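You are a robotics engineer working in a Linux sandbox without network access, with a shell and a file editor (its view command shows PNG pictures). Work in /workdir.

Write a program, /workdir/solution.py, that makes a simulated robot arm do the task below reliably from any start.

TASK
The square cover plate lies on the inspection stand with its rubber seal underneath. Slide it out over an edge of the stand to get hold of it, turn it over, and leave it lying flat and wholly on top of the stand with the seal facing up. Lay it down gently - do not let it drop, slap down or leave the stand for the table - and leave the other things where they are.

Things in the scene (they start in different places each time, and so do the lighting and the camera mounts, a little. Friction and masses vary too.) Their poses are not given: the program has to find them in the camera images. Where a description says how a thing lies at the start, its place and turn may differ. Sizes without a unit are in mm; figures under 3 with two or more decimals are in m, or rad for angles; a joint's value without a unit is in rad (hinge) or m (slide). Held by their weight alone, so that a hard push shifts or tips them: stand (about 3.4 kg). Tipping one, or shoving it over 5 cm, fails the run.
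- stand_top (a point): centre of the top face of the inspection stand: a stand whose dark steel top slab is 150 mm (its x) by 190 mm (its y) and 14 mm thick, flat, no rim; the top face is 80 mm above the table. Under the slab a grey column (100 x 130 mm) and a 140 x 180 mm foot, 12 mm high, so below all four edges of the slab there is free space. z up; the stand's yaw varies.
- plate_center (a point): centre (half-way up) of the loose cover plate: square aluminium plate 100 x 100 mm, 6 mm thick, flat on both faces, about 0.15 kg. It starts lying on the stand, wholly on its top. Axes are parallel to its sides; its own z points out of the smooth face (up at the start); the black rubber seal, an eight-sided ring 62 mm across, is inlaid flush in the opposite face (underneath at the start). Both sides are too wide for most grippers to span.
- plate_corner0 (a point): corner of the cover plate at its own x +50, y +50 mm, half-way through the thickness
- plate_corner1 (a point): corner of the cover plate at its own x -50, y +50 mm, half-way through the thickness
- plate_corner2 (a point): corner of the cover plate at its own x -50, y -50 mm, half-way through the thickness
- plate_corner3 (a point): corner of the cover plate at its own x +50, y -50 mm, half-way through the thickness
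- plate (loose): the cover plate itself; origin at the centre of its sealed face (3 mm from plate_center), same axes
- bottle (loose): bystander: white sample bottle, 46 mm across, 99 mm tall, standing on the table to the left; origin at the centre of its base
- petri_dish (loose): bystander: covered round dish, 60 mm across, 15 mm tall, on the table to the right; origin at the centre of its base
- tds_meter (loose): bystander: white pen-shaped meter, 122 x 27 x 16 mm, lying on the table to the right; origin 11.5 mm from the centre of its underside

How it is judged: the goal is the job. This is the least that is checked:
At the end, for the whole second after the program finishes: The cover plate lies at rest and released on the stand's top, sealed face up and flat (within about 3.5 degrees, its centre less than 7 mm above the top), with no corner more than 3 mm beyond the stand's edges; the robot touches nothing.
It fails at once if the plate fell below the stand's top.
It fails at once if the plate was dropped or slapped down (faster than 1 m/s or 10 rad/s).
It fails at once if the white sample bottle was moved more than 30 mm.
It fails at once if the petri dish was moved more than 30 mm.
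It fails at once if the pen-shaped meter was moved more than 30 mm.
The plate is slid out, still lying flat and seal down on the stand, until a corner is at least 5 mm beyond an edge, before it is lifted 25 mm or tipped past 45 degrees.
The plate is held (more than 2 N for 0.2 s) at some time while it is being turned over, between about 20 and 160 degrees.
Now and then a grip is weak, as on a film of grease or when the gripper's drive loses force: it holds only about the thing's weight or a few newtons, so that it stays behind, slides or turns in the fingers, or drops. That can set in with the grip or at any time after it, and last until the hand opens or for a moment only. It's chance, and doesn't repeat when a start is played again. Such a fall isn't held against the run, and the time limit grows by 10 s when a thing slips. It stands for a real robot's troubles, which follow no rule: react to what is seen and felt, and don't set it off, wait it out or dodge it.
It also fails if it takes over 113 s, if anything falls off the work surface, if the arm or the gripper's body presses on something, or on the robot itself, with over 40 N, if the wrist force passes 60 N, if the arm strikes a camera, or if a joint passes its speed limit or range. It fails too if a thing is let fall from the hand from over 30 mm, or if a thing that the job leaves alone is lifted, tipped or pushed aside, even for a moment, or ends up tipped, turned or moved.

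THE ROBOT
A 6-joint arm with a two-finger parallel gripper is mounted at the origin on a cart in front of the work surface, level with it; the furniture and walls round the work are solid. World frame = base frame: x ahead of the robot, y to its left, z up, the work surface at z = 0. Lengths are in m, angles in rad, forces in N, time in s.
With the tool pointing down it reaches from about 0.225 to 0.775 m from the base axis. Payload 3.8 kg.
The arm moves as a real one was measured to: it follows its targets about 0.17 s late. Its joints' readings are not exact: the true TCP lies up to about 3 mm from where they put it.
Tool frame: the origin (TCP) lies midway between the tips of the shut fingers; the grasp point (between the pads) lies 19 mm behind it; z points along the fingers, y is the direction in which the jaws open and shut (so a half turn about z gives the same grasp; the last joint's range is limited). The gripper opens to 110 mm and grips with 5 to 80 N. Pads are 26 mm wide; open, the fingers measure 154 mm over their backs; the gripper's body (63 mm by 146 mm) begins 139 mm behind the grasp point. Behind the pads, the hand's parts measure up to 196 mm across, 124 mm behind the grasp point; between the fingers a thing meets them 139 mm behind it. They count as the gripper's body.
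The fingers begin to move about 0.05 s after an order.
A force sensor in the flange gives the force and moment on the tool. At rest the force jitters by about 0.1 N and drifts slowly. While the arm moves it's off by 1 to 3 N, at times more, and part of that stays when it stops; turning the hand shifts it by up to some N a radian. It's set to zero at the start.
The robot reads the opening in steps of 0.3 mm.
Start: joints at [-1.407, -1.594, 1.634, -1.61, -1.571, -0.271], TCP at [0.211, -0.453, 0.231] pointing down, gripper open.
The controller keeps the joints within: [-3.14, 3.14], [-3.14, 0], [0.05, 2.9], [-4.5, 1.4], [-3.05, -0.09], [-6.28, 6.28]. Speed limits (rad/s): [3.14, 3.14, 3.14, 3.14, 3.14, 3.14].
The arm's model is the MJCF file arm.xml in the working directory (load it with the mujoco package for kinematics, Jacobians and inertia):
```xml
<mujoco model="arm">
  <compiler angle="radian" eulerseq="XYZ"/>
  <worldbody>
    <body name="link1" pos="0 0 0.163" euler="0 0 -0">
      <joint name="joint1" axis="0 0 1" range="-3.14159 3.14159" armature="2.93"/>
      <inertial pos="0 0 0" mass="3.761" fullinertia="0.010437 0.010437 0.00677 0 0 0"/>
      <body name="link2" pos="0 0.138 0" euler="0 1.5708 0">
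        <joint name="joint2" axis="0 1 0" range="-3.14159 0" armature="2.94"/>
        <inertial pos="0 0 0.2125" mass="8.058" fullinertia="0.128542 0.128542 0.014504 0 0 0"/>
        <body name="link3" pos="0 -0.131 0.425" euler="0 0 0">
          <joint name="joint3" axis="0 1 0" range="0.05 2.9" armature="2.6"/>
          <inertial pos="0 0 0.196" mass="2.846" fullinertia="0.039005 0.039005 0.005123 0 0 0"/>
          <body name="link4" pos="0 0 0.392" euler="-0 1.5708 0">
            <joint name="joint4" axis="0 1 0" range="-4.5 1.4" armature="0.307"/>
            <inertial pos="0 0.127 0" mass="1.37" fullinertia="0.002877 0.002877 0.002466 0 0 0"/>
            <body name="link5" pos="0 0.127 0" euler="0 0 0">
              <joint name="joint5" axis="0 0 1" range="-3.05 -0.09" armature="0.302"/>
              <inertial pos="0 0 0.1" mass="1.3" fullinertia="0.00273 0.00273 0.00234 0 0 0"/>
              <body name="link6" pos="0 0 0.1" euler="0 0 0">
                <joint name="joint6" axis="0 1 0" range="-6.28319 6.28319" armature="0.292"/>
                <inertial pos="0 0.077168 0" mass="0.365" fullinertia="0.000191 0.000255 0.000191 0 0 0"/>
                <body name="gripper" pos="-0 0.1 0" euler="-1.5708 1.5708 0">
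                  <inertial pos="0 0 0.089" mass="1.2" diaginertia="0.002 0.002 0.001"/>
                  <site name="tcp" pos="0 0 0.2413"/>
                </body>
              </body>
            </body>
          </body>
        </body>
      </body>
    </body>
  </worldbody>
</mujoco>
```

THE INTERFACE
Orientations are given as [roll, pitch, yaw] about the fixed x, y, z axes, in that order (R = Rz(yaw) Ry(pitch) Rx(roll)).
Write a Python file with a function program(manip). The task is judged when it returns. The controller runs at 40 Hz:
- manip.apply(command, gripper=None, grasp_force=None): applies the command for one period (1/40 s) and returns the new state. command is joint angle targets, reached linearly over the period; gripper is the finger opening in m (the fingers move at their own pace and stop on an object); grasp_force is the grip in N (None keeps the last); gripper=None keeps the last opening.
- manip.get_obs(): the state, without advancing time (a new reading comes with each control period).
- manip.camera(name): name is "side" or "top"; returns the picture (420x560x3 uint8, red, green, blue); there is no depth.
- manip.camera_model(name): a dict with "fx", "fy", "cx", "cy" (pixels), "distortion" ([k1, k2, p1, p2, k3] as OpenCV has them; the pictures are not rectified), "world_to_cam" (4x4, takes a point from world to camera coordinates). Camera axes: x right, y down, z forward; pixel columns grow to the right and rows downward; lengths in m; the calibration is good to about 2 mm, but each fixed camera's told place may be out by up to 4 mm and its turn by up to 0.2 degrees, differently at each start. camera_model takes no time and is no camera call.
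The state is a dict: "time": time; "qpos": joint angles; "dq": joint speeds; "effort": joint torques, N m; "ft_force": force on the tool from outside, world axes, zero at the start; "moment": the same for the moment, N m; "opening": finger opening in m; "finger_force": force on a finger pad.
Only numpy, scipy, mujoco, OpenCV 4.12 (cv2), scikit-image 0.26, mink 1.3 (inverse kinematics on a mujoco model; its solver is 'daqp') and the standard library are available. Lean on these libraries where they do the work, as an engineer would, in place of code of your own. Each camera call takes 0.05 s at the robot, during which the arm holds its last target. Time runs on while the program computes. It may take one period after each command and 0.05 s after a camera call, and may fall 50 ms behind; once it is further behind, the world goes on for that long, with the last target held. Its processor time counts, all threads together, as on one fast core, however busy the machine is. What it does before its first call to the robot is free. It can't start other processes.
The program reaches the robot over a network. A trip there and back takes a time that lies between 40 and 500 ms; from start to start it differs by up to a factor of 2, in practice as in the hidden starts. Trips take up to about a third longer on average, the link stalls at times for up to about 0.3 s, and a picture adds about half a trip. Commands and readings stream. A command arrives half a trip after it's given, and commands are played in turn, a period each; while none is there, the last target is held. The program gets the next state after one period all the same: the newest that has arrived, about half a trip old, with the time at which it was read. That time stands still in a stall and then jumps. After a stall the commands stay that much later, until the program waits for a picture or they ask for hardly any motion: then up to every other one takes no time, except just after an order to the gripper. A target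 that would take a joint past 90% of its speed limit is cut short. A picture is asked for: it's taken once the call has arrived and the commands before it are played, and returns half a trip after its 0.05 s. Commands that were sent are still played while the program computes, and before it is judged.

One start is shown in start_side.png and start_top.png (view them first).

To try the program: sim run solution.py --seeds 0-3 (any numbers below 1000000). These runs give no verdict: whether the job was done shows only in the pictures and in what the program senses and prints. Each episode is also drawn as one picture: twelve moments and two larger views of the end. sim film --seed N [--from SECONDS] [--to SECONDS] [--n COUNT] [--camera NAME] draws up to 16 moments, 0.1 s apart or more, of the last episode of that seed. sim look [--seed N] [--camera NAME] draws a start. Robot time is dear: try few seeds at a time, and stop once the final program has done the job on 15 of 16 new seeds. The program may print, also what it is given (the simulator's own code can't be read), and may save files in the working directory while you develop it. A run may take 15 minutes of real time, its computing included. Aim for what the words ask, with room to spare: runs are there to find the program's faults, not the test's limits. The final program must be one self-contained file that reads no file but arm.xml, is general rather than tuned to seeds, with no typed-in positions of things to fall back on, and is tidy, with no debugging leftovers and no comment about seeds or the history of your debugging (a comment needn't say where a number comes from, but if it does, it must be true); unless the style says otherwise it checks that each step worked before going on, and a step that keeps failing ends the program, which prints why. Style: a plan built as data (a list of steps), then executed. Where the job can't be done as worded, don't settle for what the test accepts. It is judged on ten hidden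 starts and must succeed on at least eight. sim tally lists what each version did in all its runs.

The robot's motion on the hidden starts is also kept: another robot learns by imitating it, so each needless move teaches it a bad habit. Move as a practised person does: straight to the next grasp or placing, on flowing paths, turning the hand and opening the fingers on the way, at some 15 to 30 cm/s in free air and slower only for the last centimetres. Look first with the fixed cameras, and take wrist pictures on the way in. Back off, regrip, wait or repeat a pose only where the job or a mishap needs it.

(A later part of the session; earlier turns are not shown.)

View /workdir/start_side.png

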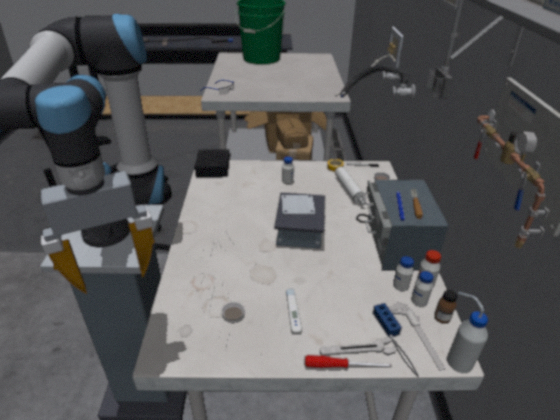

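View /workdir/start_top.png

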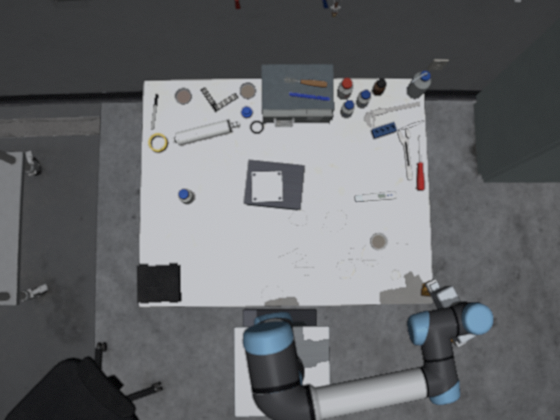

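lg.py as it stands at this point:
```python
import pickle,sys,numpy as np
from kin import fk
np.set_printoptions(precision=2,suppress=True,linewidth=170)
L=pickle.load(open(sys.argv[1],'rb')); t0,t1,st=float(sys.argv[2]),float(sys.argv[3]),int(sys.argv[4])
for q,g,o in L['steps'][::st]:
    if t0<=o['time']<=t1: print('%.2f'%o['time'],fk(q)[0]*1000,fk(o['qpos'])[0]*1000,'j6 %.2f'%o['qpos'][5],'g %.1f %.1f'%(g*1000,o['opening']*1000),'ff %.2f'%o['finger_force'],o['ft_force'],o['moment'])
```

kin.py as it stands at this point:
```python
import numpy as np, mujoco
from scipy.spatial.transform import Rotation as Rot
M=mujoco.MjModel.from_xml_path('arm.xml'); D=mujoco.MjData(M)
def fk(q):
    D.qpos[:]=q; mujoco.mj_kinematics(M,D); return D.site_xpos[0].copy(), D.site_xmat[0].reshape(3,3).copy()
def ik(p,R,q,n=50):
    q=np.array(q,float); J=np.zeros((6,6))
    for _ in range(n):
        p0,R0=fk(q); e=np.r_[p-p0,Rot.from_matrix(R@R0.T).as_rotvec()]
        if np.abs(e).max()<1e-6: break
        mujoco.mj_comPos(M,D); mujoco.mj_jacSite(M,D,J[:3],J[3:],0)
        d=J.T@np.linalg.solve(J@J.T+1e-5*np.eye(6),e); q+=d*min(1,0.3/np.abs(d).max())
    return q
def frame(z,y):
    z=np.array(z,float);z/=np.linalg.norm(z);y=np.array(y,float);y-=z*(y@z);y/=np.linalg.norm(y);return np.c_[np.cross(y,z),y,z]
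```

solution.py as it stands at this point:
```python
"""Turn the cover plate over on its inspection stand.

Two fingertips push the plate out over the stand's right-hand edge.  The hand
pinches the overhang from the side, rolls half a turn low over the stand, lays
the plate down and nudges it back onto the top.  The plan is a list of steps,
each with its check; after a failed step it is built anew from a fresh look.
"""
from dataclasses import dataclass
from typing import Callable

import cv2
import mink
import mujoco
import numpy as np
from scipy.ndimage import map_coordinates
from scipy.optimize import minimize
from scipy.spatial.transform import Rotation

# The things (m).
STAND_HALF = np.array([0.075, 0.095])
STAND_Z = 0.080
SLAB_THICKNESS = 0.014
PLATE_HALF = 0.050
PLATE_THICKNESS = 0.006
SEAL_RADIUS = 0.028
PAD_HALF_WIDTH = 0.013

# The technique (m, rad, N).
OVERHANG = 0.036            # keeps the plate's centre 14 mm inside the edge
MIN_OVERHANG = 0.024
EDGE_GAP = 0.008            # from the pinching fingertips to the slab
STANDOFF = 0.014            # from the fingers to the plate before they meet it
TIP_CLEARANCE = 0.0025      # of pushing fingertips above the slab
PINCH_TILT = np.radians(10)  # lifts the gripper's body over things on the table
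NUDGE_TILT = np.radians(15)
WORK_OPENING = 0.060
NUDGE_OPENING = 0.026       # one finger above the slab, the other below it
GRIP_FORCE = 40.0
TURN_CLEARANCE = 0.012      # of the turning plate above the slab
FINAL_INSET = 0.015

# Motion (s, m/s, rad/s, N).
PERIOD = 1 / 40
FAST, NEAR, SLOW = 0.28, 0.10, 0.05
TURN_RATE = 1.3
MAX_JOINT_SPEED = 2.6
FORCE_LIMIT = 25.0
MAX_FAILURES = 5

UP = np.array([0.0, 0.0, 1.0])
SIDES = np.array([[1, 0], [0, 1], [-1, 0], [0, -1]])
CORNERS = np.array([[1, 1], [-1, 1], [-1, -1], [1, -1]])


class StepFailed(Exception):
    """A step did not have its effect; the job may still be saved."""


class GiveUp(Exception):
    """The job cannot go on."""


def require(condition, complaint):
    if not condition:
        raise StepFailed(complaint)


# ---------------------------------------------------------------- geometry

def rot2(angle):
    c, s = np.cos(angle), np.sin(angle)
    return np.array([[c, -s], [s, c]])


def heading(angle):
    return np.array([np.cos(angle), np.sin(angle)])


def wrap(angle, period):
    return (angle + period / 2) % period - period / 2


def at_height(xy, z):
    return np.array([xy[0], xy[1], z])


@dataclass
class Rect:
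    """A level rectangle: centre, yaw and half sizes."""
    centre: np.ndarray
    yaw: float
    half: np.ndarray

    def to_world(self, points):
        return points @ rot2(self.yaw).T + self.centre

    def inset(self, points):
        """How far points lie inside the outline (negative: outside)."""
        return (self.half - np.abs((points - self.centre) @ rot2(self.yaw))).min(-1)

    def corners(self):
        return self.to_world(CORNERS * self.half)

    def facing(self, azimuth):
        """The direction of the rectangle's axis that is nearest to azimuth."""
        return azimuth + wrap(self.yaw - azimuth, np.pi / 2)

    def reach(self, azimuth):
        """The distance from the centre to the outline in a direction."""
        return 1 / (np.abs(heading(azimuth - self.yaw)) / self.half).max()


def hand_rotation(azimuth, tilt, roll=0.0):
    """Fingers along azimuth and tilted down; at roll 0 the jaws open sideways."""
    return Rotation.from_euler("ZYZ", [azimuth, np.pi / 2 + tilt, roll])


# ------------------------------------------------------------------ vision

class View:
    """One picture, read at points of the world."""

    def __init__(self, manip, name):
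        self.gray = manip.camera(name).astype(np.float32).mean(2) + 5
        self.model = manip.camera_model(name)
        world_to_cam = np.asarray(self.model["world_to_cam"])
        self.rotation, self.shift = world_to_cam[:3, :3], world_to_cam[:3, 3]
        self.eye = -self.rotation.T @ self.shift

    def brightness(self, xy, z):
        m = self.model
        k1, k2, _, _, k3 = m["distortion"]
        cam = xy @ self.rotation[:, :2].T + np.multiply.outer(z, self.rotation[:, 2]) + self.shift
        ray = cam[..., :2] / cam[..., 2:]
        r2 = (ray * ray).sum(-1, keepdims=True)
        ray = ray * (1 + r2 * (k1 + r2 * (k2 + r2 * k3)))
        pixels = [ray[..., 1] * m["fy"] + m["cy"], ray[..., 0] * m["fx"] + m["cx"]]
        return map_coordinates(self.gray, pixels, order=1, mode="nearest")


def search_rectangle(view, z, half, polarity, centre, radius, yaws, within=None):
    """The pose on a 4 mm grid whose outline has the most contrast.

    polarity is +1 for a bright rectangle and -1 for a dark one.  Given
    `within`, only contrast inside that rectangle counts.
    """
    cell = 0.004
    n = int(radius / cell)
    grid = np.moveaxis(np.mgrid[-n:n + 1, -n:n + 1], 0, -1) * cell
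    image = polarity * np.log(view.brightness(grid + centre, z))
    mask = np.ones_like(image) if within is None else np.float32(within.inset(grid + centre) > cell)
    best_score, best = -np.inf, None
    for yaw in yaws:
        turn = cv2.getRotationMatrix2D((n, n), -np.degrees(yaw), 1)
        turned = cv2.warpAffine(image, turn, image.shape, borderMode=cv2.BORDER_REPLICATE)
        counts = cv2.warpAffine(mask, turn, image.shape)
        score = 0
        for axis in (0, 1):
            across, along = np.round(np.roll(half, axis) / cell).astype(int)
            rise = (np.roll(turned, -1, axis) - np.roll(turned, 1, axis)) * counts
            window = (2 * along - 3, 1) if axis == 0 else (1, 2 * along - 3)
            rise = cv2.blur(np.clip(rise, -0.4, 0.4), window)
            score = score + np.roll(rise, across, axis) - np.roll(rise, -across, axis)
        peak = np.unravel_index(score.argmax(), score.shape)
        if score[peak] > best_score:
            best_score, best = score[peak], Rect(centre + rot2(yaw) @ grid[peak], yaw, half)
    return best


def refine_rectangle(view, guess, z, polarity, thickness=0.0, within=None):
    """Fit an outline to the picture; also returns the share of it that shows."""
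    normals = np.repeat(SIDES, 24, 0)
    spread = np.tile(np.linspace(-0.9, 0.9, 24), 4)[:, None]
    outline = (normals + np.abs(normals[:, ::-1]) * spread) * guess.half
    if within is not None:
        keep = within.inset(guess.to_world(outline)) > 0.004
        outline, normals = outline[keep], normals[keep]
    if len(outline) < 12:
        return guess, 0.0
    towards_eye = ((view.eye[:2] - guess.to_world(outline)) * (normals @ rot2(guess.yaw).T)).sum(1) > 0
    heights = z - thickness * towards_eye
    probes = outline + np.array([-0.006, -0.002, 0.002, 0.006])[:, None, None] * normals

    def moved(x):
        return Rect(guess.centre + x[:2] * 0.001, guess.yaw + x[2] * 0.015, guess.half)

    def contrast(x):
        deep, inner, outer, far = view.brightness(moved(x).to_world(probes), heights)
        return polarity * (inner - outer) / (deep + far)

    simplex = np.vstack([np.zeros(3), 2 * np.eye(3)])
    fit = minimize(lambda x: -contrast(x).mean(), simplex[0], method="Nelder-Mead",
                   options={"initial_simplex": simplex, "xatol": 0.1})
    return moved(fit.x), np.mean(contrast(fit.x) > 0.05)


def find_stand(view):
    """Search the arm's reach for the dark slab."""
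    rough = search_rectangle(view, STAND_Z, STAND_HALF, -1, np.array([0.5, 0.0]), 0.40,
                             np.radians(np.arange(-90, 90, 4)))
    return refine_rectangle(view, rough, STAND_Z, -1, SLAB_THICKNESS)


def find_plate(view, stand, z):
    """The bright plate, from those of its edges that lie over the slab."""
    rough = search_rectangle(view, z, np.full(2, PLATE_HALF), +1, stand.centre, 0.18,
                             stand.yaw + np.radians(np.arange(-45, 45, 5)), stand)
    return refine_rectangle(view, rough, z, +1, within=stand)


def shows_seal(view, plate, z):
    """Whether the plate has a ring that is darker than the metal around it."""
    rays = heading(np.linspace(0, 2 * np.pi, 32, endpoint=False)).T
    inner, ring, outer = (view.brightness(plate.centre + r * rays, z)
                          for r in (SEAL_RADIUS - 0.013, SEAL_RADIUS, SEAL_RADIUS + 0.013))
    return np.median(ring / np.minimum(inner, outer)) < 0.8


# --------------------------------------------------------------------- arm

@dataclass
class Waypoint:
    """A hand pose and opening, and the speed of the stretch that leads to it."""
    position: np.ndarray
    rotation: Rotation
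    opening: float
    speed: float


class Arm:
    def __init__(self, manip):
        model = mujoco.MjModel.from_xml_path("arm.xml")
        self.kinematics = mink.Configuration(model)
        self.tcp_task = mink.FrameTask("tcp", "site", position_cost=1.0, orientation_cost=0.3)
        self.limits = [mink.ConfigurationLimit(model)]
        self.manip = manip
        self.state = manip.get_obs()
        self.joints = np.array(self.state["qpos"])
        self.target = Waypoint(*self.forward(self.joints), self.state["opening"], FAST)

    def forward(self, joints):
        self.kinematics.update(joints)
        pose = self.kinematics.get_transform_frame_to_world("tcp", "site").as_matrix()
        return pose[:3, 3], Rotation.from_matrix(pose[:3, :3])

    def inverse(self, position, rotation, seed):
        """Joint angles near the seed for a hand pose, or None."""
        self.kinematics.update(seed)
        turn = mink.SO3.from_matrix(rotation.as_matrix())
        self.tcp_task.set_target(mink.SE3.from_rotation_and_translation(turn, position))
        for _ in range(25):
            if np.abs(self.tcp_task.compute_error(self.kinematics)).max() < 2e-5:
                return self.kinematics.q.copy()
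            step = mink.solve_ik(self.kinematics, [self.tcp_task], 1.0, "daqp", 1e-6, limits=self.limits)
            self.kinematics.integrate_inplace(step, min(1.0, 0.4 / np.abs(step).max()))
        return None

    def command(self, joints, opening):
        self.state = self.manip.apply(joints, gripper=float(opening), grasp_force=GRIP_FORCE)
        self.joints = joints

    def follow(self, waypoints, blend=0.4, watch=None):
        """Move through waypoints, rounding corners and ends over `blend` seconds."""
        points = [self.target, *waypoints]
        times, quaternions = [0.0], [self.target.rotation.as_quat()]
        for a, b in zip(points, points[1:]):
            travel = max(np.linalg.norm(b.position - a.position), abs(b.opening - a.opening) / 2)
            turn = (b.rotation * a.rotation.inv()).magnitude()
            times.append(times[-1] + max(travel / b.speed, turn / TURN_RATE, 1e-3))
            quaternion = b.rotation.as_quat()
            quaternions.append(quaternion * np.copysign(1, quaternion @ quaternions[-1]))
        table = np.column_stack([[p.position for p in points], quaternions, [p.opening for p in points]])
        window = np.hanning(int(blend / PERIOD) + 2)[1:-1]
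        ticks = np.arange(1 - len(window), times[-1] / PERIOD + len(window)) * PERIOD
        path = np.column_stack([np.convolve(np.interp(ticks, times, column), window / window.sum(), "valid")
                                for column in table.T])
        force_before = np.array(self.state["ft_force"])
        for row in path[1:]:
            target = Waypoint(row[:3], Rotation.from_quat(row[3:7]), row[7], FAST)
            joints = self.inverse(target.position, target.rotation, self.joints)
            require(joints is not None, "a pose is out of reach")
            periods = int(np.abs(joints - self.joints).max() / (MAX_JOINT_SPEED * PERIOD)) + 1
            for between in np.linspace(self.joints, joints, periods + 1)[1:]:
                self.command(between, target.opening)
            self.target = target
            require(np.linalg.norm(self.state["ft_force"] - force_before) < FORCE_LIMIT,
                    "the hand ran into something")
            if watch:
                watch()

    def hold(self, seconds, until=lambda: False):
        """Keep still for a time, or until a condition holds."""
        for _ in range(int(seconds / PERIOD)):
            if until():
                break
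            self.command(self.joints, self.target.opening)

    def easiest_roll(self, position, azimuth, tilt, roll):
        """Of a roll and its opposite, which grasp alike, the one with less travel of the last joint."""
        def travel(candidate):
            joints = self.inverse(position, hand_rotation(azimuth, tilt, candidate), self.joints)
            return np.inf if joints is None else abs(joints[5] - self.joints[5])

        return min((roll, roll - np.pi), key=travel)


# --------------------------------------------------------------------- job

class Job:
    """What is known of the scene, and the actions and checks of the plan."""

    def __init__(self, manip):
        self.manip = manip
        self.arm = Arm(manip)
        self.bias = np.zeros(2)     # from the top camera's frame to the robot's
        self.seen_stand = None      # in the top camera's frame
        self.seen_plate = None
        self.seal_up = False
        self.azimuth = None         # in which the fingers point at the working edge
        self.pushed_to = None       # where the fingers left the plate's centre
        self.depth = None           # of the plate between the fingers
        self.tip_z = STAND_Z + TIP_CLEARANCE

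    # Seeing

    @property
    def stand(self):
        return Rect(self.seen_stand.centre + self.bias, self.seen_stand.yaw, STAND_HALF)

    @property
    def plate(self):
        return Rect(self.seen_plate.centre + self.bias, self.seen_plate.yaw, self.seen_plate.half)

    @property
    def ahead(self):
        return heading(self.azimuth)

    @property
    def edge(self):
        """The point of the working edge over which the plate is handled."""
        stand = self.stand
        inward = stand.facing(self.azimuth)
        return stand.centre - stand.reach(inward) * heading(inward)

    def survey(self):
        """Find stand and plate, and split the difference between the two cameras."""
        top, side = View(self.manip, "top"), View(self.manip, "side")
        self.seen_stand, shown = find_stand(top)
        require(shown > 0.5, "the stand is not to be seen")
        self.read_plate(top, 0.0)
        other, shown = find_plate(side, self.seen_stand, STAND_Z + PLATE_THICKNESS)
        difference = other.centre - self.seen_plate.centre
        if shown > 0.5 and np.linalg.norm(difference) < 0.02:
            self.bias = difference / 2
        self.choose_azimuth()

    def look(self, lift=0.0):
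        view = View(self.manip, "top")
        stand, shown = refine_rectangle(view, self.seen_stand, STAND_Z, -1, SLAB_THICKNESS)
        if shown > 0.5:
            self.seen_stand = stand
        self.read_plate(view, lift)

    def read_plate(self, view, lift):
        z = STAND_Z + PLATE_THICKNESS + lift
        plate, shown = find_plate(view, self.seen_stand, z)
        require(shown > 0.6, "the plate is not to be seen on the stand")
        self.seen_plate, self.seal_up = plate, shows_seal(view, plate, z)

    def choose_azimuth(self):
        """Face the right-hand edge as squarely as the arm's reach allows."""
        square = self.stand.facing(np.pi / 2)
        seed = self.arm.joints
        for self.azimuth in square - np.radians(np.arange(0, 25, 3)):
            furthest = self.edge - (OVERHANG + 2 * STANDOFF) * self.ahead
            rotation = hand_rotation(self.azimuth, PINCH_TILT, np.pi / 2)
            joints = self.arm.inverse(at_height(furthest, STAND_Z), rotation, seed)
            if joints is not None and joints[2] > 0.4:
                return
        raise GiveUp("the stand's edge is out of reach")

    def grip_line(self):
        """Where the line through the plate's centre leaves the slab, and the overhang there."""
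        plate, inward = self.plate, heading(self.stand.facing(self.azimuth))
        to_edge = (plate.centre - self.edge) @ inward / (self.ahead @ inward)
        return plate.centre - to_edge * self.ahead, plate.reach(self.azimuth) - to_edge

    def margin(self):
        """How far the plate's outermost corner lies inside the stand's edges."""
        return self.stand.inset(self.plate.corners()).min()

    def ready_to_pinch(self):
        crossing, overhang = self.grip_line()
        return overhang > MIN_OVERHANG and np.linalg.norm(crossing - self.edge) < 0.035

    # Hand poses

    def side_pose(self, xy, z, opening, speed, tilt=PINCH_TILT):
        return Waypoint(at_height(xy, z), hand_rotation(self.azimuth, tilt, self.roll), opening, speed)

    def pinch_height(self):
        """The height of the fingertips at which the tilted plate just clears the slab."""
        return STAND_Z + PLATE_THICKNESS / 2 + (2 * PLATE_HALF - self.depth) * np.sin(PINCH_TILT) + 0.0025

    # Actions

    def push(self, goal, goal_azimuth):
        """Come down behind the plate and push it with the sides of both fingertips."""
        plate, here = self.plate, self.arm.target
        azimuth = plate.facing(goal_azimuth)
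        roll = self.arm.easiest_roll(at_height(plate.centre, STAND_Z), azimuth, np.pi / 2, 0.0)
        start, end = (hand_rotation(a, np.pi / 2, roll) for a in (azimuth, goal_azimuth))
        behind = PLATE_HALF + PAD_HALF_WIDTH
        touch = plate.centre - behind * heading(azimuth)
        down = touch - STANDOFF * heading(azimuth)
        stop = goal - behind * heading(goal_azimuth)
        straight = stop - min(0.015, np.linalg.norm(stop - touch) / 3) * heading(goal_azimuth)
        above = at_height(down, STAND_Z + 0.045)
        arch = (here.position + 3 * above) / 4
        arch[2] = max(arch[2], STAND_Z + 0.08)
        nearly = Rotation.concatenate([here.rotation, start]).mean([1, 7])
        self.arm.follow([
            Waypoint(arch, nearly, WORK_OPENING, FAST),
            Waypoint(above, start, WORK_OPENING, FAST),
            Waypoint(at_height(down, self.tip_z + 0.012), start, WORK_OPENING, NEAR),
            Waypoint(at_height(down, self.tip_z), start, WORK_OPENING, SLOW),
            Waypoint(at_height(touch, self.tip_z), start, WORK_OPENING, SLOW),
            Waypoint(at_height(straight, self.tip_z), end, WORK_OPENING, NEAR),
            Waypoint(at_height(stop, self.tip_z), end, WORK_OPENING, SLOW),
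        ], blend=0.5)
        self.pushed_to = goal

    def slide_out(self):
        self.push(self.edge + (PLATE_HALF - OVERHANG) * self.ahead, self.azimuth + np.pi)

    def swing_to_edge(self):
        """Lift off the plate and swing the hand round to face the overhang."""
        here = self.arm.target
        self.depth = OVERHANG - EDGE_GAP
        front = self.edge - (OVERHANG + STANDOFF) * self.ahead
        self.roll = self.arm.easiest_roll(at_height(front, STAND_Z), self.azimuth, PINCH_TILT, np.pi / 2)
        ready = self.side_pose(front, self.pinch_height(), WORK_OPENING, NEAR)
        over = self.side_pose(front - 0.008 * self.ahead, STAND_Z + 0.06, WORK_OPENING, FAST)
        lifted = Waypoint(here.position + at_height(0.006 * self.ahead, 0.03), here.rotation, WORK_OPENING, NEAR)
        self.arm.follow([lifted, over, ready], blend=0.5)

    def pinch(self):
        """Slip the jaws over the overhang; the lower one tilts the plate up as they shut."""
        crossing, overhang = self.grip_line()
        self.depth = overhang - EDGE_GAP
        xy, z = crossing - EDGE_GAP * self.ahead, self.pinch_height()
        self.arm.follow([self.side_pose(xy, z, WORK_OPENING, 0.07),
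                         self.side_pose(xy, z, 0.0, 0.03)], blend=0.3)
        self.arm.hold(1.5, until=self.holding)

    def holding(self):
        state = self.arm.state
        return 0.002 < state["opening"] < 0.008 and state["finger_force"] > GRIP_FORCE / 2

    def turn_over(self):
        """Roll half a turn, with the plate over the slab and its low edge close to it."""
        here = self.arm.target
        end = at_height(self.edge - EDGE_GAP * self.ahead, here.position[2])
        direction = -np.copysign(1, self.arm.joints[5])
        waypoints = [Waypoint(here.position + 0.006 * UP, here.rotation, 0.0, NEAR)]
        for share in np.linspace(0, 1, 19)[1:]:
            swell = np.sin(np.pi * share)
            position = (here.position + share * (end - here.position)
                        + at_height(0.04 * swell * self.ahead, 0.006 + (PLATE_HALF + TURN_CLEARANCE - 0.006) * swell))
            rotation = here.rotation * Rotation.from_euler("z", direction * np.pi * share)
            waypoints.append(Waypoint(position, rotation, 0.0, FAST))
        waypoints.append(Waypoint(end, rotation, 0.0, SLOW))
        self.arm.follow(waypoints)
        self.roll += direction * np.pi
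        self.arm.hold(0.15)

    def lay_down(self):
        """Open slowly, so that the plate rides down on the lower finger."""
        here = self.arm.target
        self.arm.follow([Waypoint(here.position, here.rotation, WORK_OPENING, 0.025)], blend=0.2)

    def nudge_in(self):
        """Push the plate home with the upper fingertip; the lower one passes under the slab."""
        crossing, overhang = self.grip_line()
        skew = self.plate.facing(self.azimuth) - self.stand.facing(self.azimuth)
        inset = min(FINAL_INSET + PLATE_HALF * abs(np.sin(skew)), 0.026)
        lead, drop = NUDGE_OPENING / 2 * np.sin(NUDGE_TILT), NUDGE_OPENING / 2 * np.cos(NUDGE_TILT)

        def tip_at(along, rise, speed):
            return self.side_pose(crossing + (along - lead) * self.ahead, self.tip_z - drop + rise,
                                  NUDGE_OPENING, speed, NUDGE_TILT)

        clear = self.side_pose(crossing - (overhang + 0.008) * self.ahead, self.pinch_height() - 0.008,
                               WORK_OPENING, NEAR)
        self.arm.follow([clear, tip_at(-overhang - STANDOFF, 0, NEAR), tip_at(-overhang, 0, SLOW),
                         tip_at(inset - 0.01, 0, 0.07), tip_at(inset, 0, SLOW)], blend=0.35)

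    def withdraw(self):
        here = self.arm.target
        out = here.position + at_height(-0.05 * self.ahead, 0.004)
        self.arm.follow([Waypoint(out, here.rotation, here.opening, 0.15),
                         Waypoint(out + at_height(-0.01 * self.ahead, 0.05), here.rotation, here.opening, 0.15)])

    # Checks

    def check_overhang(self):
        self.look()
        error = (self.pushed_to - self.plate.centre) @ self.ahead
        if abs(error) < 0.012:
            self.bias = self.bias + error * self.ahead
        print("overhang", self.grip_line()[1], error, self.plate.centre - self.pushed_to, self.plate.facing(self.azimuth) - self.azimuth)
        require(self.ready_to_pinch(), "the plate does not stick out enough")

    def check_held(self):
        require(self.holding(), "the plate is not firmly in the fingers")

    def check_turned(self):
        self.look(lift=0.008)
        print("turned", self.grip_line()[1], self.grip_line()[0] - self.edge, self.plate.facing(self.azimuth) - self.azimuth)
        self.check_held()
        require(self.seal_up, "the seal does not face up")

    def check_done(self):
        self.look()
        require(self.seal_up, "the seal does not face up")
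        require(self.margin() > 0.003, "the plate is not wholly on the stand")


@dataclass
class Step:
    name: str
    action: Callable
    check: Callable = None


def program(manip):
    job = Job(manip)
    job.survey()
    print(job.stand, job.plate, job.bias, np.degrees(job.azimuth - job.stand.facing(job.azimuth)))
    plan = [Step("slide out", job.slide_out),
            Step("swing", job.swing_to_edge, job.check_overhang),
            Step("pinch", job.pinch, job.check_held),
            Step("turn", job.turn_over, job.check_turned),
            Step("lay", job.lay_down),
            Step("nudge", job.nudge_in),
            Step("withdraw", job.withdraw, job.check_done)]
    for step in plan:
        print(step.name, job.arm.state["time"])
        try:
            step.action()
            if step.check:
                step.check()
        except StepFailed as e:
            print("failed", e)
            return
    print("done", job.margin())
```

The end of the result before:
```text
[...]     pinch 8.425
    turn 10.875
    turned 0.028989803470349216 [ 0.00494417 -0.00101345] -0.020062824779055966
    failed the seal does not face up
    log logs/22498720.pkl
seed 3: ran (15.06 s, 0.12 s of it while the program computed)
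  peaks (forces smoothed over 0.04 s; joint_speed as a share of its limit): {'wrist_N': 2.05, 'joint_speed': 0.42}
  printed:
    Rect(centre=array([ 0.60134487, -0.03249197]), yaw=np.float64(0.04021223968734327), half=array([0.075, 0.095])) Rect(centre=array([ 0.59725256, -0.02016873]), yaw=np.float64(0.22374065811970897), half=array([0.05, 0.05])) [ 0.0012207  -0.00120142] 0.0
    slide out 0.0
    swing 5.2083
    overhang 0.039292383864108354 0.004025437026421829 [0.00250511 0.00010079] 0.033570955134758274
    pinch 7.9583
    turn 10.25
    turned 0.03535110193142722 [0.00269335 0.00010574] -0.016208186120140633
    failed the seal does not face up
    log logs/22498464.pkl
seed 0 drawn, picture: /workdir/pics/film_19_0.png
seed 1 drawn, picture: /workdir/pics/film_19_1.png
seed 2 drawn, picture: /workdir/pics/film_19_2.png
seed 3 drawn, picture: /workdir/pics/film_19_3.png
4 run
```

```bash
cd /workdir; cat > pv.py <<'E'
import pickle,sys,numpy as np,cv2,solution as S
class F:
    def __init__(s,p): s.p=p
    def camera(s,n): return s.p[1]
    def camera_model(s,n): return s.p[2]
rows=[]
for f in sys.argv[1:]:
    L=pickle.load(open(f,'rb')); ims=[]; st=None
    for p in L['pics']:
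        if p[0]!='top': continue
        v=S.View(F(p),'top')
        st=S.find_stand(v)[0] if st is None else S.refine_rectangle(v,st,.08,-1,.014)[0]
        pl,sh=S.find_plate(v,st,.09)
        h=.16; G=np.moveaxis(np.mgrid[h:-h:-.001,h:-h:-.001],0,-1)
        im=[]
        for c in (2,1,0):
            v.gray=p[1][...,c].astype(np.float32); im.append(v.brightness(G+st.centre,.085))
        im=np.ascontiguousarray(np.dstack(im).astype(np.uint8))
        for r in (st,pl):
            for q in r.corners(): cv2.circle(im,tuple(((h-(q-st.centre)[::-1])/.001).astype(int).tolist()),2,(0,0,255),-1)
        cv2.putText(im,'%.2f'%sh,(5,15),0,.5,(255,0,0)); ims.append(im)
    rows.append(ims)
n=min(6,max(map(len,rows))); out=[]
for r in rows:
    for i in range(0,len(r),n): x=r[i:i+n]; out.append(np.hstack(x+[0*x[0]]*(n-len(x))))
cv2.imwrite('h.png',np.vstack(out))
E
python pv.py logs/22498460.pkl logs/22498611.pkl logs/22498720.pkl logs/22498464.pkl; python lg.py logs/22498611.pkl 9.5 15 6
```

View /workdir/h.png

```text
9.53 [ 520.49 -102.09   98.33] [ 520.57 -102.4    98.31] j6 1.67 g 23.9 44.1 ff 0.43 [-8.03 -1.58 -5.79] [-2.83 -0.5   0.05]
9.65 [ 520.49 -102.09   98.33] [ 520.52 -102.19   98.26] j6 1.67 g 14.9 36.7 ff 0.44 [-7.72 -1.49 -5.56] [-2.84 -0.5   0.04]
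9.80 [ 520.49 -102.09   98.33] [ 520.5  -102.15   98.23] j6 1.67 g 5.9 27.7 ff 0.45 [-8.08 -1.46 -5.3 ] [-2.83 -0.5   0.05]
9.95 [ 520.49 -102.09   98.33] [ 520.51 -102.14   98.24] j6 1.67 g 0.3 18.7 ff 0.48 [-8.13 -1.46 -5.65] [-2.86 -0.51  0.05]
10.12 [ 520.49 -102.09   98.33] [ 520.51 -102.14   98.23] j6 1.67 g 0.0 8.1 ff 0.53 [-7.93 -1.19 -5.52] [-2.92 -0.52  0.02]
10.25 [ 520.49 -102.07   98.51] [ 520.51 -102.13   98.16] j6 1.67 g 0.0 3.9 ff 39.92 [-8.25 -1.08 -6.54] [-3.16 -0.56  0.09]
10.43 [ 520.24 -100.98  103.07] [ 520.51 -102.14   98.14] j6 1.67 g 0.0 3.9 ff 27.86 [-7.9  -0.97 -6.57] [-3.2  -0.59  0.04]
10.56 [518.99 -95.64 113.47] [ 520.51 -102.13   98.17] j6 1.67 g 0.0 3.9 ff 27.23 [-7.88 -1.18 -6.89] [-3.21 -0.59  0.04]
10.72 [517.31 -88.43 123.94] [ 520.43 -101.88   99.55] j6 1.67 g 0.0 3.9 ff 27.22 [-8.14 -1.57 -7.17] [-3.3  -0.6   0.04]
10.87 [515.74 -81.68 133.65] [519.84 -99.39 106.  ] j6 1.60 g 0.0 3.9 ff 27.22 [-8.76 -0.88 -7.49] [-3.27 -0.6   0.06]
11.00 [514.36 -75.69 142.24] [518.74 -94.42 114.77] j6 1.47 g 0.0 3.9 ff 27.22 [-7.41 -2.22 -7.96] [-3.22 -0.58  0.04]
11.17 [513.18 -70.72 149.4 ] [516.99 -86.88 126.07] j6 1.27 g 0.0 3.9 ff 27.22 [-6.82 -1.38 -8.71] [-3.18 -0.61  0.01]
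11.32 [512.27 -66.94 154.85] [515.49 -80.38 135.46] j6 1.08 g 0.0 3.2 ff 40.00 [-6.18  1.41 -9.34] [-3.22 -0.61  0.07]
11.47 [511.66 -64.49 158.38] [514.08 -74.37 144.09] j6 0.87 g 0.0 3.2 ff 40.00 [ -4.5   -1.58 -11.56] [-3.21 -0.62  0.03]
11.60 [511.37 -63.47 159.86] [513.14 -70.45 149.73] j6 0.71 g 0.0 3.2 ff 40.00 [ -5.58  -0.5  -11.32] [-3.21 -0.64  0.04]
11.77 [511.41 -63.91 159.24] [512.19 -66.53 155.36] j6 0.49 g 0.0 3.2 ff 40.00 [ -2.92  -0.43 -11.02] [-3.22 -0.65  0.02]
11.93 [511.77 -65.81 156.54] [511.63 -64.35 158.51] j6 0.29 g 0.0 3.2 ff 39.99 [ -1.48  -0.49 -10.62] [-3.2  -0.67  0.01]
12.07 [512.45 -69.08 151.85] [511.44 -63.78 159.37] j6 0.09 g 0.0 3.2 ff 39.99 [ -0.01   0.41 -12.16] [-3.21 -0.67  0.01]
12.21 [513.42 -73.61 145.37] [511.55 -64.49 158.36] j6 -0.08 g 0.0 3.2 ff 39.99 [ 0.24  0.8  -9.7 ] [-3.2  -0.69 -0.  ]
12.37 [514.65 -79.22 137.33] [511.99 -66.77 155.09] j6 -0.29 g 0.0 3.2 ff 40.00 [  0.6    0.45 -10.29] [-3.2  -0.71 -0.01]
12.52 [516.06 -85.71 128.04] [512.75 -70.34 150.  ] j6 -0.48 g 0.0 3.2 ff 40.00 [ 0.92  1.65 -6.92] [-3.19 -0.71 -0.02]
12.68 [517.61 -92.82 117.85] [513.84 -75.4  142.75] j6 -0.69 g 0.0 3.2 ff 40.01 [ 2.55  2.1  -6.38] [-3.19 -0.71 -0.03]
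12.82 [519.07 -99.51 107.5 ] [515.06 -80.91 134.87] j6 -0.87 g 0.0 3.2 ff 40.02 [ 3.71  1.83 -6.96] [-3.18 -0.71 -0.04]
12.97 [ 519.65 -102.15  100.18] [516.59 -87.92 124.85] j6 -1.08 g 0.0 3.2 ff 40.02 [ 3.93  1.95 -4.95] [-3.18 -0.71 -0.04]
13.12 [ 519.67 -102.26   98.35] [518.04 -94.56 115.18] j6 -1.26 g 0.0 3.2 ff 40.03 [ 3.2   3.1  -4.49] [-3.2  -0.73 -0.04]
13.26 [ 519.67 -102.26   98.33] [519.13 -99.72 106.11] j6 -1.40 g 0.0 3.2 ff 40.03 [ 4.06  2.96 -4.97] [-3.24 -0.74 -0.05]
```

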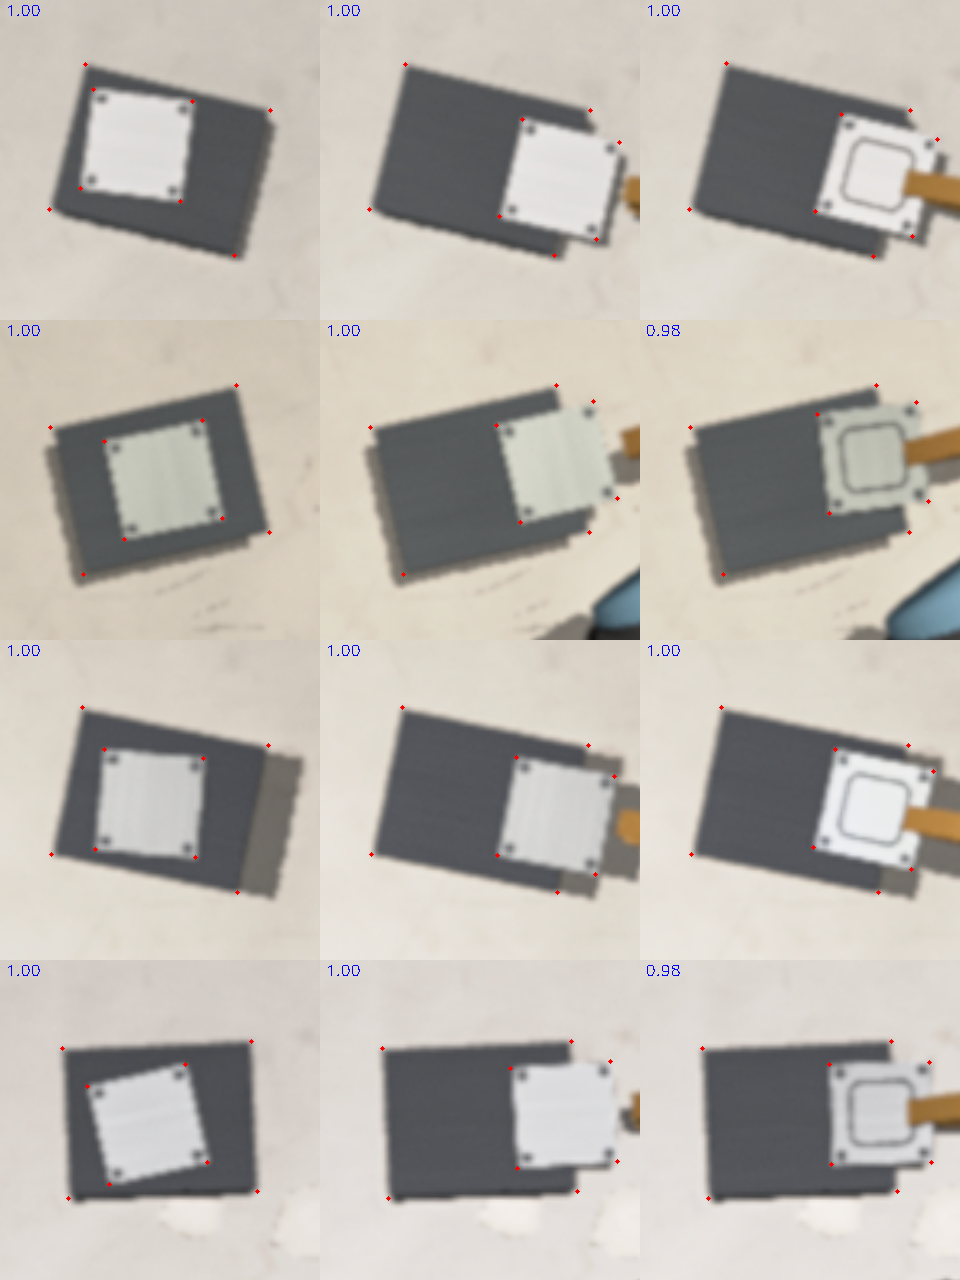

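```bash
cd /workdir; python - <<'E'
s=open('solution.py').read()
s=s.replace("SEAL_RADIUS = 0.028","SEAL_HALF = 0.031")
a=s.index("def shows_seal"); b=s.index("# --------------------------------------------------------------------- arm")
s=s[:a]+'''def shows_seal(view, plate, z):
    """Whether a dark line runs round the plate where the seal's long sides lie."""
    spread = np.linspace(-0.018, 0.018, 9)[:, None, None] * SIDES[:, ::-1]
    offsets = SEAL_HALF + np.linspace(-0.009, 0.009, 13)
    profiles = view.brightness(plate.to_world(offsets[:, None, None, None] * SIDES + spread), z).mean(1)
    dips = profiles[3:-3].min(0) / np.minimum(profiles[0], profiles[-1])
    return np.sum(dips < 0.9) >= 2


'''+s[b:]
a=s.index("    def follow("); b=s.index("    def hold(")
s=s.replace('''        self.joints = joints

''','''        self.joints = joints
        self.peak_touch = max(self.peak_touch, self.state["finger_force"])
        self.recent_forces.append(np.array(self.state["ft_force"]))

''')
s=s.replace('''self.state["opening"], FAST)
''','''self.state["opening"], FAST)
        self.peak_touch = 0.0
        self.recent_forces = deque(maxlen=int(1 / PERIOD))
''')
s=s.replace("from dataclasses","from collections import deque\nfrom dataclasses")
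s=s.replace('''        force_before = np.array(self.state["ft_force"])
''','')
s=s.replace('''            require(np.linalg.norm(self.state["ft_force"] - force_before) < FORCE_LIMIT,
                    "the hand ran into something")
''','''            self.guard()
''')
s=s.replace('''    def hold(self''','''    def guard(self):
        """Stop at a sudden rise in force; the sensor's offset wanders as the hand turns."""
        first, last = self.recent_forces[0], self.recent_forces[-1]
        if np.linalg.norm(last - first) > FORCE_LIMIT:
            self.backing_off = True
            raise StepFailed("the hand ran into something")

    def hold(self''')
s=s[:s.index("    def guard(self)")]+s[s.index("    def hold(self"):]
s=s.replace('''            self.guard()
            if watch:
                watch()
''','''            if guarded:
                # Only a quick change counts: the sensor's offset wanders as the hand turns.
                jolt = np.linalg.norm(self.recent_forces[-1] - self.recent_forces[0])
                require(jolt < FORCE_LIMIT, "the hand ran into something")
            if watch:
                watch()
''')
s=s.replace("blend=0.4, watch=None","blend=0.4, guarded=True, watch=None")
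s=s.replace("FORCE_LIMIT = 25.0","FORCE_LIMIT = 20.0")
s=s[:s.index("# --------------------------------------------------------------------- job")]
s+='''# --------------------------------------------------------------------- job

class Job:
    """What is known of the scene, and the actions and checks of the plan."""

    def __init__(self, manip):
        self.manip = manip
        self.arm = Arm(manip)
        self.seen_stand = None      # in the top camera's frame
        self.seen_plate = None
        self.bias = np.zeros(2)     # from the top camera's frame to the robot's
        self.seal_up = False
        self.azimuth = None         # in which the fingers point at the working edge
        self.roll = None            # of the hand at that edge
        self.pinch_z = None         # of the fingertips as they pinch and release
        self.tip_z = STAND_Z + TIP_CLEARANCE

    # The scene

    @property
    def stand(self):
        return replace(self.seen_stand, centre=self.seen_stand.centre + self.bias)

    @property
    def plate(self):
        return replace(self.seen_plate, centre=self.seen_plate.centre + self.bias)

    @property
    def ahead(self):
        return heading(self.azimuth)

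    @property
    def edge(self):
        """The middle of the working edge."""
        inward = self.stand.facing(self.azimuth)
        return self.stand.centre - self.stand.reach(inward) * heading(inward)

    @property
    def pinch_place(self):
        """Where the plate's centre should lie to be pinched."""
        return self.edge + (PLATE_HALF - OVERHANG) * self.ahead

    def grip_line(self):
        """Where the line through the plate's centre crosses the working edge, and the overhang there."""
        plate, inward = self.plate, heading(self.stand.facing(self.azimuth))
        to_edge = (plate.centre - self.edge) @ inward / (self.ahead @ inward)
        return plate.centre - to_edge * self.ahead, plate.reach(self.azimuth) - to_edge

    def margin(self):
        """How far the plate's outermost corner lies inside the stand's edges."""
        return self.stand.inset(self.plate.corners()).min()

    def ready_to_pinch(self):
        crossing, overhang = self.grip_line()
        skew = abs(self.plate.facing(self.azimuth) - self.azimuth)
        return overhang > MIN_OVERHANG and skew < np.radians(20) and np.linalg.norm(crossing - self.edge) < 0.03

    def plate_in_fingers(self):
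        return 0.0015 < self.arm.state["opening"] < 0.012

    def grip_is_firm(self):
        return self.plate_in_fingers() and self.arm.state["finger_force"] > 0.8 * GRIP_FORCE

    # Looking

    def survey(self):
        """Find stand and plate, and split the difference between the two cameras."""
        top, side = View(self.manip, "top"), View(self.manip, "side")
        self.seen_stand, shown = find_stand(top)
        require(shown > 0.5, "the stand is not to be seen")
        self.read_plate(top, 0.0)
        other, shown = find_plate(side, self.seen_stand, STAND_Z + PLATE_THICKNESS)
        difference = other.centre - self.seen_plate.centre
        if shown > 0.5 and np.linalg.norm(difference) < 0.02:
            self.bias = difference / 2
        self.choose_azimuth()

    def look(self, lift=0.0):
        view = View(self.manip, "top")
        stand, shown = refine_rectangle(view, self.seen_stand, STAND_Z, -1, SLAB_THICKNESS)
        if shown > 0.5:
            self.seen_stand = stand
        self.read_plate(view, lift)

    def read_plate(self, view, lift):
        z = STAND_Z + PLATE_THICKNESS + lift
        plate, shown = find_plate(view, self.seen_stand, z)
        require(shown > 0.6, "the plate is not to be seen on the stand")
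        self.seen_plate, self.seal_up = plate, shows_seal(view, plate, z)

    def choose_azimuth(self):
        """Face the right-hand edge as squarely as the arm's reach allows."""
        square = self.stand.facing(np.pi / 2)
        edge = self.stand.centre - self.stand.reach(square) * heading(square)
        for azimuth in square - np.radians(np.arange(0, 25, 3)):
            furthest = at_height(edge - BACK_OFF * heading(azimuth), STAND_Z)
            joints = self.arm.inverse(furthest, hand_rotation(azimuth, PINCH_TILT, np.pi / 2), self.arm.joints)
            if joints is not None and joints[2] > MIN_ELBOW:
                self.azimuth = azimuth
                return
        raise StepFailed("the stand's edge is out of reach")

    # Actions

    def side_pose(self, xy, z, opening, speed, tilt=PINCH_TILT):
        return Waypoint(at_height(xy, z), hand_rotation(self.azimuth, tilt, self.roll), opening, speed)

    def push(self, goal, azimuth_at_goal):
        """Come down behind the plate and push it with the sides of both fingertips."""
        plate, here = self.plate, self.arm.target
        azimuth = plate.facing(azimuth_at_goal)
        roll = self.arm.easiest_roll(at_height(plate.centre, STAND_Z), azimuth, np.pi / 2, 0.0)
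        start, end = (hand_rotation(a, np.pi / 2, roll) for a in (azimuth, azimuth_at_goal))
        behind = PLATE_HALF + PAD_HALF_WIDTH
        touch = plate.centre - behind * heading(azimuth)
        down = touch - STANDOFF * heading(azimuth)
        stop = goal - behind * heading(azimuth_at_goal)
        straight = stop - min(0.015, np.linalg.norm(stop - touch) / 3) * heading(azimuth_at_goal)
        route = [(at_height((here.position[:2] + 3 * down) / 4, STAND_Z + 0.08),
                  Rotation.concatenate([here.rotation, start]).mean([1, 5]), FAST),
                 (at_height(down, STAND_Z + 0.045), start, FAST),
                 (at_height(down, self.tip_z + 0.012), start, NEAR),
                 (at_height(down, self.tip_z), start, SLOW),
                 (at_height(touch, self.tip_z), start, SLOW),
                 (at_height(straight, self.tip_z), end, NEAR),
                 (at_height(stop, self.tip_z), end, SLOW)]
        if here.position[2] < SAFE_Z - 0.005:
            route.insert(0, (at_height(here.position, SAFE_Z), here.rotation, BRISK))
        self.arm.peak_touch = 0.0
        self.arm.follow([Waypoint(p, r, WORK_OPENING, speed) for p, r, speed in route], blend=0.5)

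    def slide_out(self):
        self.push(self.pinch_place, self.azimuth + np.pi)

    def slide_to_middle(self):
        """Push the plate in from the side of the stand that it is nearest to."""
        stand, plate = self.stand, self.plate
        offset = (plate.centre - stand.centre) @ rot2(stand.yaw)
        axis = np.argmax(np.abs(offset) - stand.half)
        inward = stand.yaw + axis * np.pi / 2 + np.pi * (offset[axis] > 0)
        goal = offset * 0.6
        goal[axis] = 0.0
        self.push(stand.to_world(goal), inward)

    def face_overhang(self, overhang):
        """Bring the open jaws round in front of the overhang, one above the other."""
        here = self.arm.target
        front = self.edge - (overhang + STANDOFF) * self.ahead
        self.roll = self.arm.easiest_roll(at_height(front, STAND_Z), self.azimuth, PINCH_TILT, np.pi / 2)
        route = [self.side_pose(front, pinch_height(overhang), WORK_OPENING, NEAR)]
        if points_down(here.rotation):
            lifted = here.position + at_height(0.006 * self.ahead, 0.03)
            route = [replace(here, position=lifted, speed=NEAR),
                     self.side_pose(front - 0.008 * self.ahead, SAFE_Z, WORK_OPENING, FAST), *route]
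        self.arm.follow(route, blend=0.5)

    def pinch(self):
        """Slip the jaws over the overhang; the lower one tilts the plate up as they shut."""
        crossing, overhang = self.grip_line()
        xy, self.pinch_z = crossing - EDGE_GAP * self.ahead, pinch_height(overhang)
        self.arm.follow([self.side_pose(xy, self.pinch_z, WORK_OPENING, 0.07),
                         self.side_pose(xy, self.pinch_z, 0.0, JAW_SPEED)], blend=0.3)
        self.arm.hold(1.5, until=lambda: self.arm.state["opening"] < PLATE_THICKNESS + 0.001)
        self.arm.hold(0.4, until=self.grip_is_firm)

    def turn_over(self):
        """Roll half a turn with the plate's low edge just above the slab, which catches it if it slips."""
        here = self.arm.target
        end = at_height(self.edge - EDGE_GAP * self.ahead, self.pinch_z)
        half_turn = -np.copysign(np.pi, self.arm.joints[5])
        lift = 0.006 * UP
        crest = at_height(TURN_ADVANCE * self.ahead, PLATE_HALF + TURN_CLEARANCE) - lift
        route = [replace(here, position=here.position + lift, speed=NEAR)]
        for share in np.linspace(0, 1, 19)[1:]:
            position = here.position + share * (end - here.position) + lift + np.sin(np.pi * share) * crest
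            rotation = hand_rotation(self.azimuth, PINCH_TILT, self.roll + share * half_turn)
            route.append(Waypoint(position, rotation, 0.0, FAST))
        route.append(replace(route[-1], position=end, speed=SLOW))
        self.arm.follow(route, watch=lambda: require(self.plate_in_fingers(), "the plate left the fingers"))
        self.roll += half_turn
        self.arm.hold(0.15)

    def lay_down(self):
        """Centre the plate if it has shifted in the grip, and let it down."""
        here = self.arm.target
        shift = self.edge - self.grip_line()[0]
        if np.linalg.norm(shift) > 0.010:
            self.arm.follow([replace(here, position=here.position + at_height(shift, 0), speed=SLOW)], blend=0.25)
            self.seen_plate = replace(self.seen_plate, centre=self.seen_plate.centre + shift)
        self.release()

    def release(self):
        """Open slowly, so that the plate rides down on the lower finger."""
        self.arm.follow([replace(self.arm.target, opening=WORK_OPENING, speed=JAW_SPEED)], 0.2, guarded=False)

    def nudge_in(self):
        """Push the plate home with the upper fingertip; the lower one passes under the slab."""
        crossing, overhang = self.grip_line()
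        skew = self.plate.facing(self.azimuth) - self.stand.facing(self.azimuth)
        inset = min(FINAL_INSET + PLATE_HALF * abs(np.sin(skew)), MAX_INSET)
        lead, drop = NUDGE_OPENING / 2 * np.sin(NUDGE_TILT), NUDGE_OPENING / 2 * np.cos(NUDGE_TILT)

        def tip_at(along, speed):
            return self.side_pose(crossing + (along - lead) * self.ahead, self.tip_z - drop,
                                  NUDGE_OPENING, speed, NUDGE_TILT)

        clear = self.side_pose(crossing - (overhang + STANDOFF) * self.ahead, self.pinch_z - 0.008,
                               WORK_OPENING, NEAR)
        self.arm.follow([clear, tip_at(-overhang - STANDOFF, NEAR), tip_at(-overhang, SLOW),
                         tip_at(inset - 0.01, 0.07), tip_at(inset, SLOW)], blend=0.35)

    def withdraw(self, guarded=True):
        """Take the hand off the stand and out of the top camera's way."""
        here = self.arm.target
        if points_down(here.rotation):
            first = at_height(here.position, max(here.position[2], SAFE_Z))
            last = at_height(self.edge - 0.15 * self.ahead, SAFE_Z + 0.03)
        else:
            room = max(0.0, BACK_OFF + (here.position[:2] - self.edge) @ self.ahead)
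            first = here.position - at_height(room * self.ahead, 0)
            last = at_height(first, max(first[2], SAFE_Z))
        self.arm.follow([replace(here, position=first, speed=BRISK),
                         replace(here, position=last, speed=BRISK)], guarded=guarded)

    def get_free(self):
        """After a failed step, set down whatever is still held and make room for a look."""
        here = self.arm.target
        if here.opening < NUDGE_OPENING / 2:
            self.roll = min((self.roll, self.roll + np.pi), key=lambda roll: (
                hand_rotation(self.azimuth, PINCH_TILT, roll) * here.rotation.inv()).magnitude())
            level = self.side_pose(here.position, here.position[2] + 0.015, 0.0, NEAR)
            if not self.plate_in_fingers():
                self.arm.follow([replace(level, position=at_height(here.position, STAND_Z + 0.08))], guarded=False)
            elif here.position[2] > self.pinch_z + 0.002:
                down = self.side_pose(self.edge - EDGE_GAP * self.ahead, self.pinch_z, 0.0, SLOW)
                self.arm.follow([replace(level, rotation=here.rotation), level, down], guarded=False)
            self.release()
        self.withdraw(guarded=False)

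    # Checks

    def check_slid_out(self):
        """See the overhang.  The fingers know where they left the plate, which corrects the camera."""
        self.look()
        error = (self.pinch_place - self.plate.centre) @ self.ahead
        print("overhang", self.grip_line()[1], error, self.arm.peak_touch)
        if abs(error) < 0.012:
            self.bias = self.bias + error * self.ahead
        require(self.ready_to_pinch(), "the plate does not stick out as it should")

    def check_gripped(self):
        require(self.plate_in_fingers(), "the jaws did not shut on the plate")
        require(self.grip_is_firm(), "the grip is weak")

    def check_turned(self):
        self.look(lift=0.008)
        print("turned", self.grip_line()[1], self.grip_line()[0] - self.edge, self.plate.facing(self.azimuth) - self.azimuth)
        require(self.plate_in_fingers(), "the plate left the fingers")
        require(self.seal_up, "the seal does not face up")
        require(self.stand.inset(self.plate.centre) > 0.006, "the plate would tip off the edge")

    def check_home(self):
        self.look()
        require(self.seal_up, "the seal does not face up")
        require(self.margin() > MIN_MARGIN, "the plate is not wholly on the stand")


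# -------------------------------------------------------------------- plan

@dataclass
class Step:
    name: str
    action: Callable[[], None]
    check: Callable[[], None] = lambda: None


def build_plan(job):
    """The steps that finish the job from the scene as last seen."""
    withdraw = Step("withdraw", job.withdraw, job.check_home)
    if job.seal_up:
        return [] if job.margin() > MIN_MARGIN else [Step("slide the plate in", job.slide_to_middle), withdraw]
    if job.ready_to_pinch():
        opening = [Step("face the overhang", lambda: job.face_overhang(job.grip_line()[1]))]
    else:
        opening = [Step("slide the plate out", job.slide_out),
                   Step("face the overhang", lambda: job.face_overhang(OVERHANG), job.check_slid_out)]
    return [*opening,
            Step("pinch the overhang", job.pinch, job.check_gripped),
            Step("turn the plate over", job.turn_over, job.check_turned),
            Step("lay the plate down", job.lay_down),
            Step("nudge the plate in", job.nudge_in),
            withdraw]


def execute(plan):
    """Carry out steps until one fails; returns what went wrong, or None."""
    for step in plan:
        try:
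            step.action()
            step.check()
        except StepFailed as failure:
            return f"{step.name}: {failure}"
    return None


def program(manip):
    job = Job(manip)
    first_look = [Step("find stand and plate", job.survey)]
    for _ in range(MAX_FAILURES):
        trouble = execute(first_look) or execute(build_plan(job))
        if trouble is None:
            print(f"Done: seal up, corners at least {job.margin() * 1000:.0f} mm inside the stand's edges.")
            return
        print(f"Failed to {trouble}.")
        if job.azimuth is not None:
            first_look = [Step("get the hand free", job.get_free), Step("look again", job.look)]
    print(f"Giving up after {MAX_FAILURES} failures.")
'''
s=s.replace("import dataclass","import dataclass, replace")
s=s.replace('''class GiveUp(Exception):
    """The job cannot go on."""


''','')
s=s.replace('''FINAL_INSET = 0.015
''','''TURN_ADVANCE = 0.035        # brings the whole plate over the slab as it turns
FINAL_INSET = 0.016         # of the plate from the edge it was taken at
MAX_INSET = 0.026           # beyond this the lower finger would meet the column
MIN_MARGIN = 0.003
BACK_OFF = 0.062            # of the fingertips from the edge, to clear any overhang
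SAFE_Z = 0.140              # at which the open fingers pass over the plate
''')
s=s.replace("FAST, NEAR, SLOW = 0.28, 0.10, 0.05","FAST, BRISK, NEAR, SLOW = 0.28, 0.18, 0.10, 0.05\nJAW_SPEED = 0.03")
s=s.replace("MAX_FAILURES = 5","MIN_ELBOW = 0.35\nMAX_FAILURES = 5")
s=s.replace('''# ------------------------------------------------------------------ vision''','''def points_down(rotation):
    return rotation.apply(UP)[2] < -0.7


def pinch_height(overhang):
    """The height of the fingertips at which the pinched, tilted plate just clears the slab."""
    beyond_tips = 2 * PLATE_HALF - (overhang - EDGE_GAP)
    return STAND_Z + TIP_CLEARANCE + PLATE_THICKNESS / 2 + beyond_tips * np.sin(PINCH_TILT)


# ------------------------------------------------------------------ vision''')
open('solution.py','w').write(s)
E
cat > zz.py <<'E'
import pickle,sys,numpy as np
from kin import fk
for f in sys.argv[1:]:
    L=pickle.load(open(f,'rb')); S=L['steps']; out=[]
    for i in range(1,len(S)):
        o,p=S[i][2],S[i-1][2]
        pos,R=fk(o['qpos'])
        if abs(R[2,2])<.2 and o['opening']<.058 and o['opening']>.03 and (o['finger_force']>.05)!=(p['finger_force']>.05) and o['opening']!=p['opening']:
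            out.append('w %.1f-%.1f z %.1f lowface %.1f'%(p['opening']*1e3,o['opening']*1e3,pos[2]*1e3,pos[2]*1e3-(p['opening']+o['opening'])/4*1e3/.985))
    ff=[(round(o['time'],2),round(o['finger_force'],1),round(o['opening']*1e3,1)) for q,g,o in S if g==0 and o['opening']<.009 and abs(o['finger_force']-40)>3]
    print(f,out[:3],'weak:',ff[2::8])
E
python zz.py logs/2249[89]*; cat solution.py logwrap.txt > dev.py; sim run dev.py --seeds 0-3
```

```text
logs/22498460.pkl ['w 46.4-44.4 z 97.9 lowface 74.8'] weak: [(11.02, 16.6, 4.8)]
logs/22498464.pkl ['w 47.3-45.4 z 97.5 lowface 73.9'] weak: [(10.22, 10.6, 5.2)]
logs/22498611.pkl ['w 48.0-44.1 z 98.3 lowface 74.9'] weak: [(10.18, 8.2, 5.2), (10.52, 27.2, 3.9), (10.72, 27.2, 3.9), (10.92, 27.2, 3.9), (11.12, 27.2, 3.9)]
logs/22498720.pkl ['w 47.0-46.0 z 98.6 lowface 75.0'] weak: [(10.82, 4.4, 5.5)]
seed 0: ran (20.69 s, 0.13 s of it while the program computed)
  peaks (forces smoothed over 0.04 s; joint_speed as a share of its limit): {'wrist_N': 1.52, 'joint_speed': 0.42}
  printed:
    overhang 0.03681394921854311 0.0008088894118054677 0.40278311411384493
    turned 0.03315310220103703 [ 0.00312191 -0.00079075] -0.012773962164829067
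    Done: seal up, corners at least 14 mm inside the stand's edges.
    log logs/22515745.pkl
seed 1: ran (19.8 s, 0.07 s of it while the program computed)
  peaks (forces smoothed over 0.04 s; joint_speed as a share of its limit): {'wrist_N': 2.28, 'joint_speed': 0.41}
  printed:
    overhang 0.03414111790528984 -0.0018685162896583895 0.6574244925286621
    turned 0.030604685721023865 [0.00103929 0.00023369] -0.020255569444733057
    Done: seal up, corners at least 13 mm inside the stand's edges.
    log logs/22515790.pkl
seed 2: ran (20.67 s)
  peaks (forces smoothed over 0.04 s; joint_speed as a share of its limit): {'wrist_N': 2.19, 'joint_speed': 0.42}
  printed:
    overhang 0.03202816179776745 -0.003974065118965469 0.6601151585346088
    turned 0.028975673235939685 [ 0.00472265 -0.00096793] -0.021975077899380135
    Done: seal up, corners at least 14 mm inside the stand's edges.
    log logs/22516083.pkl
seed 3: ran (19.76 s, 0.13 s of it while the program computed)
  peaks (forces smoothed over 0.04 s; joint_speed as a share of its limit): {'wrist_N': 2.05, 'joint_speed': 0.41}
  printed:
    overhang 0.03930461210601533 0.003281504000168753 0.8155623183120042
    turned 0.03544288244047163 [0.00264645 0.0001039 ] -0.01801273276114368
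    Done: seal up, corners at least 12 mm inside the stand's edges.
    log logs/22515740.pkl
seed 0 drawn, picture: /workdir/pics/film_23_0.png
seed 1 drawn, picture: /workdir/pics/film_23_1.png
seed 2 drawn, picture: /workdir/pics/film_23_2.png
seed 3 drawn, picture: /workdir/pics/film_23_3.png
4 run
```

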